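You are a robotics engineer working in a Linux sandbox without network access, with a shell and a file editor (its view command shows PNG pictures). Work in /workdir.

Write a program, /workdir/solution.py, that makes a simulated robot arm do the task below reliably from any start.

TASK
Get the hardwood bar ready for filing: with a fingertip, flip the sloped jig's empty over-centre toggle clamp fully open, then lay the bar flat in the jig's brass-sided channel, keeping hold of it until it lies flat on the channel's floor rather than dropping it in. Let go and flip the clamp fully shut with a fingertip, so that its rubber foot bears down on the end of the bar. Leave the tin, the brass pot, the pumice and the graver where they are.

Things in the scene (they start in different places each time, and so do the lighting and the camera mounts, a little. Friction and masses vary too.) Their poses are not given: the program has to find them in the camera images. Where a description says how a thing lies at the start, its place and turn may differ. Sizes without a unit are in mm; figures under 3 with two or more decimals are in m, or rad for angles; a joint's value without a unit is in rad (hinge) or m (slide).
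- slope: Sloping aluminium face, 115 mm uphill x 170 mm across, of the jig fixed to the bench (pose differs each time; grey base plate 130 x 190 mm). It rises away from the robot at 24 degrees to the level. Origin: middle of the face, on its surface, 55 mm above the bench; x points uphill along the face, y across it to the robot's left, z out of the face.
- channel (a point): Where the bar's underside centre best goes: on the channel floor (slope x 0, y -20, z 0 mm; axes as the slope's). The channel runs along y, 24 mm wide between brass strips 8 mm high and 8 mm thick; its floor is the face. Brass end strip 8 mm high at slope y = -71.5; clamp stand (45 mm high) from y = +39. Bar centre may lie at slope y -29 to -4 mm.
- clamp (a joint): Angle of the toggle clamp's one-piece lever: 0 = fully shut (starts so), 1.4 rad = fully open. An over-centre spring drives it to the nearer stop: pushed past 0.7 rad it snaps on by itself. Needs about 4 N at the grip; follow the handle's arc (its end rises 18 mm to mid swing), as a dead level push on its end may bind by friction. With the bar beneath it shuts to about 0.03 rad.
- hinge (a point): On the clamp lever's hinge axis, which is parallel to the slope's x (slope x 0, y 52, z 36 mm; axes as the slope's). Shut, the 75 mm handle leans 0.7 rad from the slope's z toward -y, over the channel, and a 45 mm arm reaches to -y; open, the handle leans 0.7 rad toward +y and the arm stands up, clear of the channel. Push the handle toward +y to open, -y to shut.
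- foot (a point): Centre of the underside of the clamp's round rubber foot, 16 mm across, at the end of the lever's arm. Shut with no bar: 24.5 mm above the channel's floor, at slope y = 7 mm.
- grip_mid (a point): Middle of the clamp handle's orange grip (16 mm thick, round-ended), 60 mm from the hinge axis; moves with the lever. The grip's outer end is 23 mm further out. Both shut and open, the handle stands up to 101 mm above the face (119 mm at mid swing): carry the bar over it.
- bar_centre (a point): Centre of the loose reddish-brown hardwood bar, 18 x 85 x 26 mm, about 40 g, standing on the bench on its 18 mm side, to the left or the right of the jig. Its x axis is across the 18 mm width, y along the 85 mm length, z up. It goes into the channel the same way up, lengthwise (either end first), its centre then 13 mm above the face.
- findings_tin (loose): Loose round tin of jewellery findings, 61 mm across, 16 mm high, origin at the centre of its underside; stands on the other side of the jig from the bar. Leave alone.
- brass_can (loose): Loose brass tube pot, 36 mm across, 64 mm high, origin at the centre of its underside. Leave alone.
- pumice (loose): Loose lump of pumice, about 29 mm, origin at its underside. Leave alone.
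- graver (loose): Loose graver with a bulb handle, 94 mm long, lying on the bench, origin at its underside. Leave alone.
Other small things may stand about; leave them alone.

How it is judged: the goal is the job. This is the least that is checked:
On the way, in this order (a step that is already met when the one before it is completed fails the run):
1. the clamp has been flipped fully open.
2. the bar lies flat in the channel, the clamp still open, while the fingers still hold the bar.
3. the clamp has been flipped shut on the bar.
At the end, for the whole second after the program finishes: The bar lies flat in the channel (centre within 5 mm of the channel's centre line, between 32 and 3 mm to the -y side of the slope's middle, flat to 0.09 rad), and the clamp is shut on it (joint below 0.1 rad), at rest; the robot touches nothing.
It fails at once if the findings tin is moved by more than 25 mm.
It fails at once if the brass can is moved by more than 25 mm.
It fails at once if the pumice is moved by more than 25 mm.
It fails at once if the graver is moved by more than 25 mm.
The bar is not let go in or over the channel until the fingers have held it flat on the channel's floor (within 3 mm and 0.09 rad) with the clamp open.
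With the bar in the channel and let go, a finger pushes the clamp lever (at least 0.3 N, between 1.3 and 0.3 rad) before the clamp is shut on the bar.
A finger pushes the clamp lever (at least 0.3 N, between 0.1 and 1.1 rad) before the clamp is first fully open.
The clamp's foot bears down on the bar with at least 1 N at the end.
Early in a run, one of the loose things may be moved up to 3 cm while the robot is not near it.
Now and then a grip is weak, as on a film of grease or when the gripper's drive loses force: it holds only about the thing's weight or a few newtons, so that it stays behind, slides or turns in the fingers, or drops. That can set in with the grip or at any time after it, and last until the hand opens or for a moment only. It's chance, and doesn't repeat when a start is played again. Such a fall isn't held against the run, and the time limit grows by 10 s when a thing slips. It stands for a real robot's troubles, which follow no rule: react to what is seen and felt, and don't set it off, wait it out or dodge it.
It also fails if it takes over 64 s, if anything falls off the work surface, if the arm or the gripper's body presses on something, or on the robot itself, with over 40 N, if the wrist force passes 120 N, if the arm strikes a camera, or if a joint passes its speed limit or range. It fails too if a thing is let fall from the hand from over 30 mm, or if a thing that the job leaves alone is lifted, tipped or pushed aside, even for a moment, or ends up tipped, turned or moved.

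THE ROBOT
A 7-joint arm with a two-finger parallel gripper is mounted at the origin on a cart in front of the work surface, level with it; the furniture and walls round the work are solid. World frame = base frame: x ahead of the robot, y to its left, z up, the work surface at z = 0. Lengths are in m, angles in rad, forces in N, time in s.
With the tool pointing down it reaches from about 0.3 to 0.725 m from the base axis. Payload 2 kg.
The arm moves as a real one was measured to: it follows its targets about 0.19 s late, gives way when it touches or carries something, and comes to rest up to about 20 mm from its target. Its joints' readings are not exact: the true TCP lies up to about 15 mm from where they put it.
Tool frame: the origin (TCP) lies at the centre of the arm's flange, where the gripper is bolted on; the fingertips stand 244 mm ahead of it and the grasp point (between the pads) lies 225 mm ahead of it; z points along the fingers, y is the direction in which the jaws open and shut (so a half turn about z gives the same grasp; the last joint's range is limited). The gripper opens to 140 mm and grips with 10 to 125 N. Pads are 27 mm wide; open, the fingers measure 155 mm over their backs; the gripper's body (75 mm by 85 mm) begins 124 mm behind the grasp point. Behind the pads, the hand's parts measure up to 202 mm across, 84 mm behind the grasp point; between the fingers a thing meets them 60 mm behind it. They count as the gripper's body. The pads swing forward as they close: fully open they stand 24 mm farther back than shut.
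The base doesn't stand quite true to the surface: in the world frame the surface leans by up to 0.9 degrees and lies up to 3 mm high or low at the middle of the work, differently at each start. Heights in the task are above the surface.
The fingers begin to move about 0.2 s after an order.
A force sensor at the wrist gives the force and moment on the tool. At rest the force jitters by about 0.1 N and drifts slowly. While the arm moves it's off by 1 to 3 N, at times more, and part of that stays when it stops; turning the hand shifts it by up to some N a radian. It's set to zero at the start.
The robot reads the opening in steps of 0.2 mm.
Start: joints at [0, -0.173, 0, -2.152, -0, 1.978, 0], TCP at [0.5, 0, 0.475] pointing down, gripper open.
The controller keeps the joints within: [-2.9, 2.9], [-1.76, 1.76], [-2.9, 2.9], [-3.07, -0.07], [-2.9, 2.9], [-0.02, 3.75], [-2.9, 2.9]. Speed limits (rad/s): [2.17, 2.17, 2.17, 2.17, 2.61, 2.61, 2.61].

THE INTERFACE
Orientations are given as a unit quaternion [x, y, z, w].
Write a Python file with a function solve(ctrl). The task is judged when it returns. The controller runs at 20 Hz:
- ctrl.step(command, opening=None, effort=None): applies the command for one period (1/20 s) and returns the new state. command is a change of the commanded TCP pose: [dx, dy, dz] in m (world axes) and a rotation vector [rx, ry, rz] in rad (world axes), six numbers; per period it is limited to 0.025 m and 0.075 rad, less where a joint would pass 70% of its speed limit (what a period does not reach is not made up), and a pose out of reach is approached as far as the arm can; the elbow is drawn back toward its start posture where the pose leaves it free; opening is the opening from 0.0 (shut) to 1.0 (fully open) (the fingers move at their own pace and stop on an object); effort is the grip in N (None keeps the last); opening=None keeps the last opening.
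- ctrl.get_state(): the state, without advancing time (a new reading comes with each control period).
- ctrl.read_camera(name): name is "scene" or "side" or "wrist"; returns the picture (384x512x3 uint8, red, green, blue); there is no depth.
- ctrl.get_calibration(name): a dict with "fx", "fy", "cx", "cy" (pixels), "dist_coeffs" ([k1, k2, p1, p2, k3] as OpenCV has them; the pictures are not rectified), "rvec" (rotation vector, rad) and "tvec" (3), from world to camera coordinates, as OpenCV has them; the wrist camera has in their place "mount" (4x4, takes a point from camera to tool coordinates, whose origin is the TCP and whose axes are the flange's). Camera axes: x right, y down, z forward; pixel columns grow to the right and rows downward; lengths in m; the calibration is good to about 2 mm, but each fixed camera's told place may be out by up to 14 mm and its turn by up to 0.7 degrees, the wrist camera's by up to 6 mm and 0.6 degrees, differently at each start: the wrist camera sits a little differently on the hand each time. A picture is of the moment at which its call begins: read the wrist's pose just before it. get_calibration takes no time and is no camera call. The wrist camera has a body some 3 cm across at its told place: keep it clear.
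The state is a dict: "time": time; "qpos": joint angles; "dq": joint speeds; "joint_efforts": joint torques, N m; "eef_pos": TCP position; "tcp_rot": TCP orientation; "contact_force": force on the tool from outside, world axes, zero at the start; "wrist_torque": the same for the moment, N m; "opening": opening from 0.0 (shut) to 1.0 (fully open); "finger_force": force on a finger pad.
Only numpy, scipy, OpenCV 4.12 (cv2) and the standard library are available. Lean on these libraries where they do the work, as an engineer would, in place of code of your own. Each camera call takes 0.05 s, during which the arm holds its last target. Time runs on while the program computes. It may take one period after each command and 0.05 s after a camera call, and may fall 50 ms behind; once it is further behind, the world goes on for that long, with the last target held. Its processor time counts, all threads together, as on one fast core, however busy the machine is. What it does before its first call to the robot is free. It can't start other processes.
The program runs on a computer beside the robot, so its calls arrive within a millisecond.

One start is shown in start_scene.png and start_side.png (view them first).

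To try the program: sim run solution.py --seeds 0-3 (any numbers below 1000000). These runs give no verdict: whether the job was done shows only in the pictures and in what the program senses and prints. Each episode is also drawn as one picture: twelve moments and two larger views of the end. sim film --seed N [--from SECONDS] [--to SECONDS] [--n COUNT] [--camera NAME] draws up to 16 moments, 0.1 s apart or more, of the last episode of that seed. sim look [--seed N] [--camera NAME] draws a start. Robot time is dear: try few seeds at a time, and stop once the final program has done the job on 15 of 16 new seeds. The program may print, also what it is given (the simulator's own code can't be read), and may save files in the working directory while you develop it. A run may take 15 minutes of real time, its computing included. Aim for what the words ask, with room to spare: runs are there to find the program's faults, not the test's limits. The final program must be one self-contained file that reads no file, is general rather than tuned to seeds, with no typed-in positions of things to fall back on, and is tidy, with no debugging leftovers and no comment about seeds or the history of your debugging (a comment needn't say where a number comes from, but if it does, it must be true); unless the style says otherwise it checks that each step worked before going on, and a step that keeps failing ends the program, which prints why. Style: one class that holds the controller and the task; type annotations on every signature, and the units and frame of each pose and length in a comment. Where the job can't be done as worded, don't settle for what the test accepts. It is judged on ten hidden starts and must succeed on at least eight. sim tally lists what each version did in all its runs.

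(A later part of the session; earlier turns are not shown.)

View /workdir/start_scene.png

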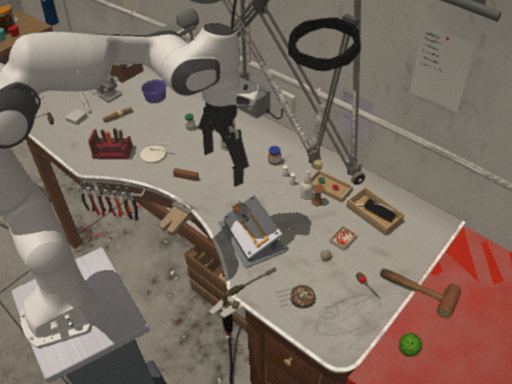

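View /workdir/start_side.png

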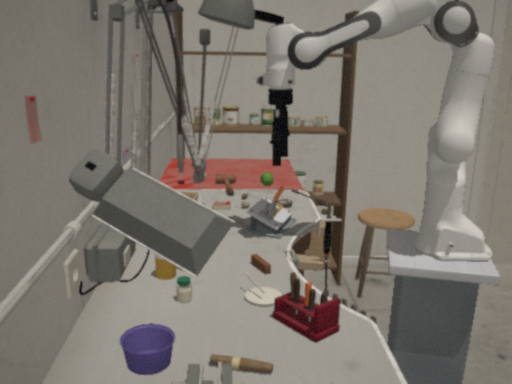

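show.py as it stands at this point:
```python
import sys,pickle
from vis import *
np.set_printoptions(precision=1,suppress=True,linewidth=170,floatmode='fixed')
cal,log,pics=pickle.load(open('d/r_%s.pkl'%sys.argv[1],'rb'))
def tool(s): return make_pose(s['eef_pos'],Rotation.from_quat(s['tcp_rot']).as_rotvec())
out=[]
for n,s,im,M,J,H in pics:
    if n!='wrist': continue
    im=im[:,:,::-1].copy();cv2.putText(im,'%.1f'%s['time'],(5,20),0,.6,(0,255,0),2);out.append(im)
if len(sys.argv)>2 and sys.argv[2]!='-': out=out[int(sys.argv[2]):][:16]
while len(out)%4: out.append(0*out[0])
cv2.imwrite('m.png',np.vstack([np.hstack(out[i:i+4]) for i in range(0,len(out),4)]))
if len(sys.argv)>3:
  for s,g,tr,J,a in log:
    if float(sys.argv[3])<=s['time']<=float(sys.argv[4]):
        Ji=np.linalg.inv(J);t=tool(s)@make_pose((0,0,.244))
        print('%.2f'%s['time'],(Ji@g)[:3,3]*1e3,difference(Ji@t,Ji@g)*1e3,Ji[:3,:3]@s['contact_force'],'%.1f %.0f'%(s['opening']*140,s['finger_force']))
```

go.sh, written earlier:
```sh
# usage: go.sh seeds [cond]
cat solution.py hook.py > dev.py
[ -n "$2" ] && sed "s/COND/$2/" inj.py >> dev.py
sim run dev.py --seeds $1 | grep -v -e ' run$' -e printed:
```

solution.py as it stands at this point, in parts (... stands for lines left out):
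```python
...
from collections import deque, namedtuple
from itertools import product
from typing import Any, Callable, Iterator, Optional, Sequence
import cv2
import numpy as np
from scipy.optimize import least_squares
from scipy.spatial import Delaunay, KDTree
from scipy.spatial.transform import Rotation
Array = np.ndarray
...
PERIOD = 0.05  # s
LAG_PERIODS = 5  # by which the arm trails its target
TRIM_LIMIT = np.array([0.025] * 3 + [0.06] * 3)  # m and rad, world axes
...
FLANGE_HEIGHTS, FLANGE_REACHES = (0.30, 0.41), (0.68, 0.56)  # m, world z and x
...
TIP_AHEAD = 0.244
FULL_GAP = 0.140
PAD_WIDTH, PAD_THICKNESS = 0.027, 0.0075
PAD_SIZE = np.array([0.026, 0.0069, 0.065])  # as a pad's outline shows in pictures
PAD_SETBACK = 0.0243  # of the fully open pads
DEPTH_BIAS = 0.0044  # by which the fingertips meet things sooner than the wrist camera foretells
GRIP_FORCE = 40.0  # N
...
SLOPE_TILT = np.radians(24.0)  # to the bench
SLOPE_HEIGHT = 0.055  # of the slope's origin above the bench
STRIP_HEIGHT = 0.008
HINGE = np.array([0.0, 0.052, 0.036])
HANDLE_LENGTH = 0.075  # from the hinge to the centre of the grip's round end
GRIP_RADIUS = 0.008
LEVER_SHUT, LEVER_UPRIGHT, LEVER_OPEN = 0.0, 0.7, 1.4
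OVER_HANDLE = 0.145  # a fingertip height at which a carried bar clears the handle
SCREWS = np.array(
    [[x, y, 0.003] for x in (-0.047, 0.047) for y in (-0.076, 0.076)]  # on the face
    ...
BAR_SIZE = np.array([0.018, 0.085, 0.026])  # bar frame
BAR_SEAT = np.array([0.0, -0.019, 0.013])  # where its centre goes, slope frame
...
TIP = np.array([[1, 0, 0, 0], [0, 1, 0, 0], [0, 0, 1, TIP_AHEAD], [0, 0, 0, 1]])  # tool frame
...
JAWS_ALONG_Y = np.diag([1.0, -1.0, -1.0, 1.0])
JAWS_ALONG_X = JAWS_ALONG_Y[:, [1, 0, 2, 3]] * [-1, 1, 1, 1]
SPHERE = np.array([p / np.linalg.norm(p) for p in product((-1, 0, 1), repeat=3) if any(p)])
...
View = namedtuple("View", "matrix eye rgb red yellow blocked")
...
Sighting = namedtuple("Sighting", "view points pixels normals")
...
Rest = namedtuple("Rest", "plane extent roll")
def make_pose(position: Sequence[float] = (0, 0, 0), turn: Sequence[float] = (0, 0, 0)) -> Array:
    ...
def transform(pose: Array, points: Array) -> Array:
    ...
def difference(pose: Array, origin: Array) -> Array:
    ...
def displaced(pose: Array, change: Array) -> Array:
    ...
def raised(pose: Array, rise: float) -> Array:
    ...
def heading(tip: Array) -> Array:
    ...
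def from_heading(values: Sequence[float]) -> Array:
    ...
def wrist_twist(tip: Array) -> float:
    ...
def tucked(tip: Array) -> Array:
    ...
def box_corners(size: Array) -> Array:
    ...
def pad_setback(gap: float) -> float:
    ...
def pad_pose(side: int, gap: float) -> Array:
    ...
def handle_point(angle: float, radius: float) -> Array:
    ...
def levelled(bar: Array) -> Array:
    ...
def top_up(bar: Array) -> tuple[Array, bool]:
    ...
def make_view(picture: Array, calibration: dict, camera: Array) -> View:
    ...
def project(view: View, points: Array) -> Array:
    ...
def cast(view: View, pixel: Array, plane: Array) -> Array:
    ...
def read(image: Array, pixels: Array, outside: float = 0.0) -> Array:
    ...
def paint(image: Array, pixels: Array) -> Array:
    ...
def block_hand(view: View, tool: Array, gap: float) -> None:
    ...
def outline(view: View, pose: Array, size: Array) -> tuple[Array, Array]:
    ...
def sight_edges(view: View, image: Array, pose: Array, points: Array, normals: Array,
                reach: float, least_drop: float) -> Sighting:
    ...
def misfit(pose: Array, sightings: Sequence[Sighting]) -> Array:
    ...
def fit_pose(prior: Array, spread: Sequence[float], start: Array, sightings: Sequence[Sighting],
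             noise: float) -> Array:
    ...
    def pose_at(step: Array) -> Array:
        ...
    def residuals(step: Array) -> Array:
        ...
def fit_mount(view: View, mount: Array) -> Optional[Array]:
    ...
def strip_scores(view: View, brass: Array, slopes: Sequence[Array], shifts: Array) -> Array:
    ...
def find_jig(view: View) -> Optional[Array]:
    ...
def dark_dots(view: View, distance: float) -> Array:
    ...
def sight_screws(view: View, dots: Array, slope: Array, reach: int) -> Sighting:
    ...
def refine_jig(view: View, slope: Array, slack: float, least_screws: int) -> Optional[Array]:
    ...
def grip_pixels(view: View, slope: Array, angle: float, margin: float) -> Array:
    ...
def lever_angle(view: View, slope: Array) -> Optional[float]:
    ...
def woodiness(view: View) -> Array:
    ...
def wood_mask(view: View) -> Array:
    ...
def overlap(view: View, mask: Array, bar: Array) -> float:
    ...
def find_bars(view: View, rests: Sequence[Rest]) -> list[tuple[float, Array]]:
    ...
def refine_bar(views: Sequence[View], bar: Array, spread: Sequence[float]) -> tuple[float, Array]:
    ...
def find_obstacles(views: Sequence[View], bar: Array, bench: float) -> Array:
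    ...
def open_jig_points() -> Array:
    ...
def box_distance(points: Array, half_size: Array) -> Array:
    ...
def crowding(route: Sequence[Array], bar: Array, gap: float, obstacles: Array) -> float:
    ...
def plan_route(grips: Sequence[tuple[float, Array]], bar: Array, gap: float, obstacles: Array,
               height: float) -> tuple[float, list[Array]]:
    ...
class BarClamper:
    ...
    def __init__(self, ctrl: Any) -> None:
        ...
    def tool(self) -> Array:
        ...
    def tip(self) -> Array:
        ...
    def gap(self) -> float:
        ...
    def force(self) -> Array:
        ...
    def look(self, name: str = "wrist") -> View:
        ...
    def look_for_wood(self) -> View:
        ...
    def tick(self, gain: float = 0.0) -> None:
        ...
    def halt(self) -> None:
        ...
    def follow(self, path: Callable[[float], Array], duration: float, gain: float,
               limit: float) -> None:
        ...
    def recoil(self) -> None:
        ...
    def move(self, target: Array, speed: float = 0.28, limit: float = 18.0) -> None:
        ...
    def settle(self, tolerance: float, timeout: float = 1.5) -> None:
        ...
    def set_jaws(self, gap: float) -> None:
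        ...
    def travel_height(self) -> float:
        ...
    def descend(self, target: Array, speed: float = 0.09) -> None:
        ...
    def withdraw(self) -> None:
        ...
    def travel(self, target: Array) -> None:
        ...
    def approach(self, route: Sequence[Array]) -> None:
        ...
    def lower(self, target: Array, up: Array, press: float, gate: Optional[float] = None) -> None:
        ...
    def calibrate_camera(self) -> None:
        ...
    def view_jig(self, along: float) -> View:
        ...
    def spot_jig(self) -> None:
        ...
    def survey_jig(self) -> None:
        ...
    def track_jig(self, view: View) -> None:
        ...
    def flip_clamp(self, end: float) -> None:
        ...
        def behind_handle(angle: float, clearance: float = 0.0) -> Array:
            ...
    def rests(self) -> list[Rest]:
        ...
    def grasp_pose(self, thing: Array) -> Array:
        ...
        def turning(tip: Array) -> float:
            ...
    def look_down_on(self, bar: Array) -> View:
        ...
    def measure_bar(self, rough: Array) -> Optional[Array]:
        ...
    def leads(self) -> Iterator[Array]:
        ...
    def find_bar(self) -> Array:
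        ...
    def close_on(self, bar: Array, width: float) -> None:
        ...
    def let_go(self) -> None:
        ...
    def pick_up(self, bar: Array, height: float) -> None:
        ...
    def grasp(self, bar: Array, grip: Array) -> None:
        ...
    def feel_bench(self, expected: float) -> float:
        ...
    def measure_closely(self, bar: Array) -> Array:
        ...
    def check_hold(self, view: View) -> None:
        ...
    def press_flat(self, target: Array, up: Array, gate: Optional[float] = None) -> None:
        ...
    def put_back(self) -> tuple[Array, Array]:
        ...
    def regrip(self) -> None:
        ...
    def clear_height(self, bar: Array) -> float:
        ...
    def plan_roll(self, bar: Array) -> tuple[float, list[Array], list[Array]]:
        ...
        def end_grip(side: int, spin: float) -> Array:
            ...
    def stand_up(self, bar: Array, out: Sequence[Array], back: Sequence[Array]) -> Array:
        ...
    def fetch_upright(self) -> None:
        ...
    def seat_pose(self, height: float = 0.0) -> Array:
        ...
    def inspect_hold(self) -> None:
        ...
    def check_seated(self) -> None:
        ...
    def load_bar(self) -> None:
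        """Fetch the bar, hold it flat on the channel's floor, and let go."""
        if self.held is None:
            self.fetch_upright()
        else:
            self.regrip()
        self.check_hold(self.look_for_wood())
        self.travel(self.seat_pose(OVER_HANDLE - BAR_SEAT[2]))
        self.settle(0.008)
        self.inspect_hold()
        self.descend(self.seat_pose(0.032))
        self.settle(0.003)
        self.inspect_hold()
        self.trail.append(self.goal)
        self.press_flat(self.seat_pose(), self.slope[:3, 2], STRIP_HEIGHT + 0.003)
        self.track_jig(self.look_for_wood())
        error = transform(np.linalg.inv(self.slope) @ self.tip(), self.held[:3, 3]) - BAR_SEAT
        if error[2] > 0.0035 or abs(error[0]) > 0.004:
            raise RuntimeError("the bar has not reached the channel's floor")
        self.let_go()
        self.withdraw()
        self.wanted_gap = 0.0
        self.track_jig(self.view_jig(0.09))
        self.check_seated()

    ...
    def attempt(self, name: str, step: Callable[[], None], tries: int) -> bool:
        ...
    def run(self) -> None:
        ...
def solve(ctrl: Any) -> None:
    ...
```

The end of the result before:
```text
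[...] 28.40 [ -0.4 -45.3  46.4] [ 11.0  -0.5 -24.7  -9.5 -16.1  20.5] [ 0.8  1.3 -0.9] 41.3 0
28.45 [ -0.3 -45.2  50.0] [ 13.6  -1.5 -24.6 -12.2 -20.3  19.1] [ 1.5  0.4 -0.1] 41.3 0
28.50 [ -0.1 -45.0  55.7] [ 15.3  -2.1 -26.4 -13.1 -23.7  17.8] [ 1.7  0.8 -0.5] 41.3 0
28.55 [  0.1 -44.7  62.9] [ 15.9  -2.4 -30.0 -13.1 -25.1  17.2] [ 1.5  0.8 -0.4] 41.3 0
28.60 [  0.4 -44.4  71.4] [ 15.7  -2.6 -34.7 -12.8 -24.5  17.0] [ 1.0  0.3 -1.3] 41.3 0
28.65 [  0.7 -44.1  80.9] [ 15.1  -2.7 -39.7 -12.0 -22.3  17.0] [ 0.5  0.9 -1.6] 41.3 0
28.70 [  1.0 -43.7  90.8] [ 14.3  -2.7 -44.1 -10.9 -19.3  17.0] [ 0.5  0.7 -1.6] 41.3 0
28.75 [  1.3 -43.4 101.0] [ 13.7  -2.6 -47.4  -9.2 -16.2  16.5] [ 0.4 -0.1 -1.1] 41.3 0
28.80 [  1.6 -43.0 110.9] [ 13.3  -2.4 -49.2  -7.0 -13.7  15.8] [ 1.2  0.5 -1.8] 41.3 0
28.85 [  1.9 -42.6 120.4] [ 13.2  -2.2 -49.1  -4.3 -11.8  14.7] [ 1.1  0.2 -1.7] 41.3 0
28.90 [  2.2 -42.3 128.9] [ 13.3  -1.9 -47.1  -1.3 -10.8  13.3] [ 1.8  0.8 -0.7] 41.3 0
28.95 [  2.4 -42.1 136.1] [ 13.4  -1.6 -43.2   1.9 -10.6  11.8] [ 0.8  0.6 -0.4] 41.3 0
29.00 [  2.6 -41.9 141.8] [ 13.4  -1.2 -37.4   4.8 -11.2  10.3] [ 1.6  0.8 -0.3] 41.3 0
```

```bash
cd /workdir && sed -i 's/if error\[2\] > 0.0035 or abs(error\[0\]) > 0.004:/if error[2] > 0.0035 or abs(error[0]) > 0.008:/' solution.py && sh go.sh 6,20,35 't[2]>.16'
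```

```text
seed 6: ran (48.66 s, 0.56 s of it while the program computed)
  peaks (forces smoothed over 0.04 s; joint_speed as a share of its limit): {'wrist_N': 14.49, 'joint_speed': 0.67}
    18.9 s, lay the bar in the channel: the bar slipped out of the fingers
    The bar is clamped in the channel.
    saved 1793 ['6.8 lever 1.45', '10.0 plan cost 0.0 crowd 0.0 n=467 legs 3 tip in bar [0.0 0.0 0.0] tilt 0 twist 0.2', '15.1 lowered [ 0.2  0.0 14.8 -1.4  0.6  0.6]', '15.1 felt 0.0', '22.2 plan cost 28.0 crowd 28.0 n=1044 legs 3 tip in bar [0.0 0.0 0.0] tilt 0 twist 0.1', '28.3 lowered [ 0.1  0.0 15.1  0.4  1.1  0.0]', '28.3 felt -0.3', '37.0 lowered [-0.0  1.9 -1.5 -3.3  0.3  0.5]', '37.9 lowered [ 0.1  2.3 -1.2 -5.1  1.3  0.8]', '47.3 lever 0.025']
seed 20: stopped at 64.00 s: out of time (64.0 s, 1.23 s of it while the program computed)
  peaks (forces smoothed over 0.04 s; joint_speed as a share of its limit): {'wrist_N': 15.9, 'joint_speed': 0.7}
    19.1 s, lay the bar in the channel: the bar slipped out of the fingers
    saved 9636 ['7.0 lever 1.45', '10.2 plan cost 0.0 crowd 0.0 n=652 legs 3 tip in bar [-0.0  0.0  0.0] tilt 0 twist 0.2', '15.2 lowered [ 0.1  0.2 14.4 -1.4  0.7  0.7]', '15.2 felt 0.4', '22.5 plan cost 32.7 crowd 28.0 n=860 legs 4 tip in bar [2.9 0.0 2.3] tilt 39 twist 2.0', '22.5 plan cost 7.3 crowd 0.0 n=860 legs 4 tip in bar [-1.7  1.7 -2.9] tilt 42 twist 1.3', '22.5 plan cost 32.8 crowd 28.0 n=860 legs 4 tip in bar [2.9 0.0 2.3] tilt 39 twist 1.1', '22.5 plan cost 7.3 crowd 0.0 n=860 legs 4 tip in bar [-1.7  1.7 -2.9] tilt 42 twist 1.9', '22.5 plan cost 11.2 crowd 8.0 n=860 legs 3 tip in bar [ 2.9  0.0 -2.3] tilt 39 twist 2.1', '22.5 plan cost 13.7 crowd 0.0 n=860 legs 4 tip in bar [-1.7  1.7 -2.9] tilt 42 twist 1.9', '22.5 plan cost 11.1 crowd 8.0 n=860 legs 3 tip in bar [ 2.9  0.0 -2.3] tilt 39 twist 1.1', '22.5 plan cost 10.5 crowd 0.0 n=860 legs 4 tip in bar [-1.7  1.7 -2.9] tilt 42 twist 1.3', '38.1 lowered [ 1.8  4.4 -8.6  1.9 -5.6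  4.5]', '40.3 plan cost 0.0 crowd 0.0 n=860 legs 3 tip in bar [0.0 0.0 0.0] tilt 0 twist 0.4', '48.0 lowered [-0.6 -1.1 15.3  2.0 -1.0  2.4]', '48.0 felt -0.5', '57.5 lowered [-0.2  1.7 -2.4 -3.2 -0.2  0.8]', '58.3 lowered [ 0.1  2.2 -1.8 -5.0  0.9  0.5]']
seed 35: ran (63.48 s, 0.68 s of it while the program computed)
  peaks (forces smoothed over 0.04 s; joint_speed as a share of its limit): {'wrist_N': 14.01, 'joint_speed': 0.7}
    20.6 s, lay the bar in the channel: the bar slipped out of the fingers
    The bar is clamped in the channel.
    saved 7459 ['8.5 lever 1.45', '11.7 plan cost 0.0 crowd 0.0 n=304 legs 3 tip in bar [ 0.0 -0.0  0.0] tilt 0 twist 0.0', '16.8 lowered [ 0.1 -0.0 14.5 -0.8  0.6  1.2]', '16.8 felt 0.3', '23.1 plan cost 2.4 crowd 0.0 n=741 legs 3 tip in bar [2.9 0.0 2.3] tilt 39 twist 1.3', '23.1 plan cost 1.6 crowd 0.0 n=741 legs 4 tip in bar [-2.3  0.0 -2.9] tilt 39 twist 1.3', '23.1 plan cost 3.9 crowd 0.0 n=741 legs 3 tip in bar [2.9 0.0 2.3] tilt 39 twist 1.9', '23.1 plan cost 1.6 crowd 0.0 n=741 legs 4 tip in bar [-2.3  0.0 -2.9] tilt 39 twist 1.9', '23.1 plan cost 3.9 crowd 0.0 n=741 legs 4 tip in bar [ 2.9  0.0 -2.3] tilt 39 twist 1.3', '23.1 plan cost 0.0 crowd 0.0 n=741 legs 3 tip in bar [ 2.3 -0.0 -2.9] tilt 39 twist 1.3', '23.1 plan cost 5.6 crowd 0.0 n=741 legs 4 tip in bar [ 2.9  0.0 -2.3] tilt 39 twist 1.9', '23.1 plan cost 0.0 crowd 0.0 n=741 legs 3 tip in bar [ 2.3 -0.0 -2.9] tilt 39 twist 1.9', '34.7 lowered [ 4.2  2.9 -6.2 -2.7  7.9 -1.3]', '35.9 plan cost 0.0 crowd 0.0 n=741 legs 3 tip in bar [-0.0  0.0  0.0] tilt 0 twist 0.3', '41.4 lowered [ 1.7 -0.2 15.0 -0.9  1.4  3.7]', '41.4 felt -0.2', '52.0 lowered [-0.8  1.6 -0.5 -4.2 -1.2  0.4]', '52.8 lowered [ -1.1   2.8   0.0 -12.0  -1.1   0.9]', '62.1 lever 0.025']
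seed 6 drawn, picture: /workdir/pics/film_33_6.png
seed 20 drawn, picture: /workdir/pics/film_33_20.png
seed 35 drawn, picture: /workdir/pics/film_33_35.png
```

```bash
cd /workdir && grep -v plan d/l_9636.txt; sim film --seed 20 --from 18 --to 50 --n 16 --camera scene; python3 show.py 9636 8; sim tally | tail -3
```

View /workdir/m.png

```text
1.2 jig 0.009 [ -0.2   2.7  10.0 -16.5 -15.6   0.8]
1.2 > flip_clamp
7.0 jig 0.003 [-0.1  0.9  0.6  0.2 -1.5 -2.0]
7.0 lever 1.45
7.0 > find_bar
10.2 bar 0.93 [555.6 291.7  18.6] [-0.1 -1.5 -3.9 -0.1  0.4 53.1]
10.2 > pick_up
12.9 bar 0.95 [552.3 294.6  19.5] [3.8 2.2 0.9 0.0 0.4 5.7]
14.0 > lower
15.2 lowered [ 0.1  0.2 14.4 -1.4  0.7  0.7]
15.2 felt 0.4
16.7 > close_on
17.1 gap 15.5 42
17.1 bar 0.95 [552.2 293.8  22.0] [-0.2 -0.5  0.1 -0.3  0.2 -1.1]
18.5 INJECT [559.8 291.8 162.8]
18.6 bar 0.95 [559.6 291.5 180.3] [ 0.1  0.2  1.3  1.2  1.0 -1.3]
19.1 > find_bar
22.5 bar 0.93 [570.0 179.9  19.1] [-0.6 -0.5  0.1 -1.0  0.2 75.7]
22.5 bar 0.75 [570.6 180.6  11.9] [ -0.3  -2.1 -10.6  -0.0  -0.0  -0.9]
22.5 bar 0.46 [413.1 498.3  27.2] [ 13.2  -2.7   4.7  -0.0  -0.0 508.7]
22.5 bar 0.45 [402.1 490.3  22.6] [  -4.1   11.1    6.6   -0.0    0.1 -624.7]
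22.5 bar 0.95 [570.4 179.8  18.0] [  1.1  -0.3  -0.3 -31.6  57.6 -23.7]
22.5 bar 0.95 [570.1 179.9  15.1] [  -0.0    0.8    3.2 -183.1 -332.4  -46.4]
22.5 bar 0.46 [411.0 506.3  17.8] [ 6.6 -4.9 -9.4 29.2 -8.6 22.2]
22.5 bar 0.50 [407.6 497.2  22.7] [   4.5   -6.4    4.2  255.9  130.3 -242.3]
22.5 > stand_up
27.9 bar 0.95 [567.7 186.7  18.1] [  0.8  -3.3   6.5  -0.3  -0.1 -67.8]
29.0 > close_on
29.4 gap 82.5 42
37.3 > lower
38.1 lowered [ 1.8  4.4 -8.6  1.9 -5.6  4.5]
38.1 > let_go
40.3 > pick_up
45.4 bar 0.95 [573.9 185.0  21.3] [  4.0   0.4  -6.2  -0.0  -0.3 -18.8]
46.6 > lower
48.0 lowered [-0.6 -1.1 15.3  2.0 -1.0  2.4]
48.0 felt -0.5
49.4 > close_on
49.8 gap 15.5 42
49.8 bar 0.95 [573.4 184.9  22.9] [ 0.2  0.5  0.1  0.2 -0.3 -1.7]
51.2 bar 0.94 [576.1 187.1 166.6] [-0.1 -0.3  0.8  7.5 -0.4 -1.6]
53.7 jig 0.003 [-0.4  2.0 -1.5  0.5  0.7 -2.8]
53.7 bar 0.93 [474.5 -20.4 194.9] [-0.3 -0.1  0.9 13.6 -0.8  0.2]
55.4 jig 0.003 [-0.9  2.0  1.0 -0.3 -0.4  3.3]
55.4 bar 0.94 [519.8 -16.0 102.9] [ -0.2   0.3   0.3 -13.5  -0.6  -2.3]
55.4 > lower
57.5 lowered [-0.2  1.7 -2.4 -3.2 -0.2  0.8]
57.5 > lower
58.3 lowered [ 0.1  2.2 -1.8 -5.0  0.9  0.5]
58.3 jig 0.003 [-0.7  0.3  0.5  3.5 -0.5  4.4]
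58.3 > let_go
61.9 jig 0.003 [ 1.4 -4.2  0.8 -0.5 -2.5 -3.9]
62.0 bar 0.88 [530.6 -19.0  75.5] [ -3.1  -0.1  -0.1   1.3 -13.2  15.1]
62.0 > flip_clamp
picture: /workdir/pics/part_5_20.png
version 11, dev.py: 3 runs, on seeds 5,7,10; peak wrist force 16 N, highest fall 0 mm, largest shift of a thing to be left alone 0 mm
version 12, dev.py: 3 runs, on seeds 6,20,35; peak wrist force 16 N, highest fall 142 mm, largest shift of a thing to be left alone 32 mm
The program as it stands hasn't run.
```

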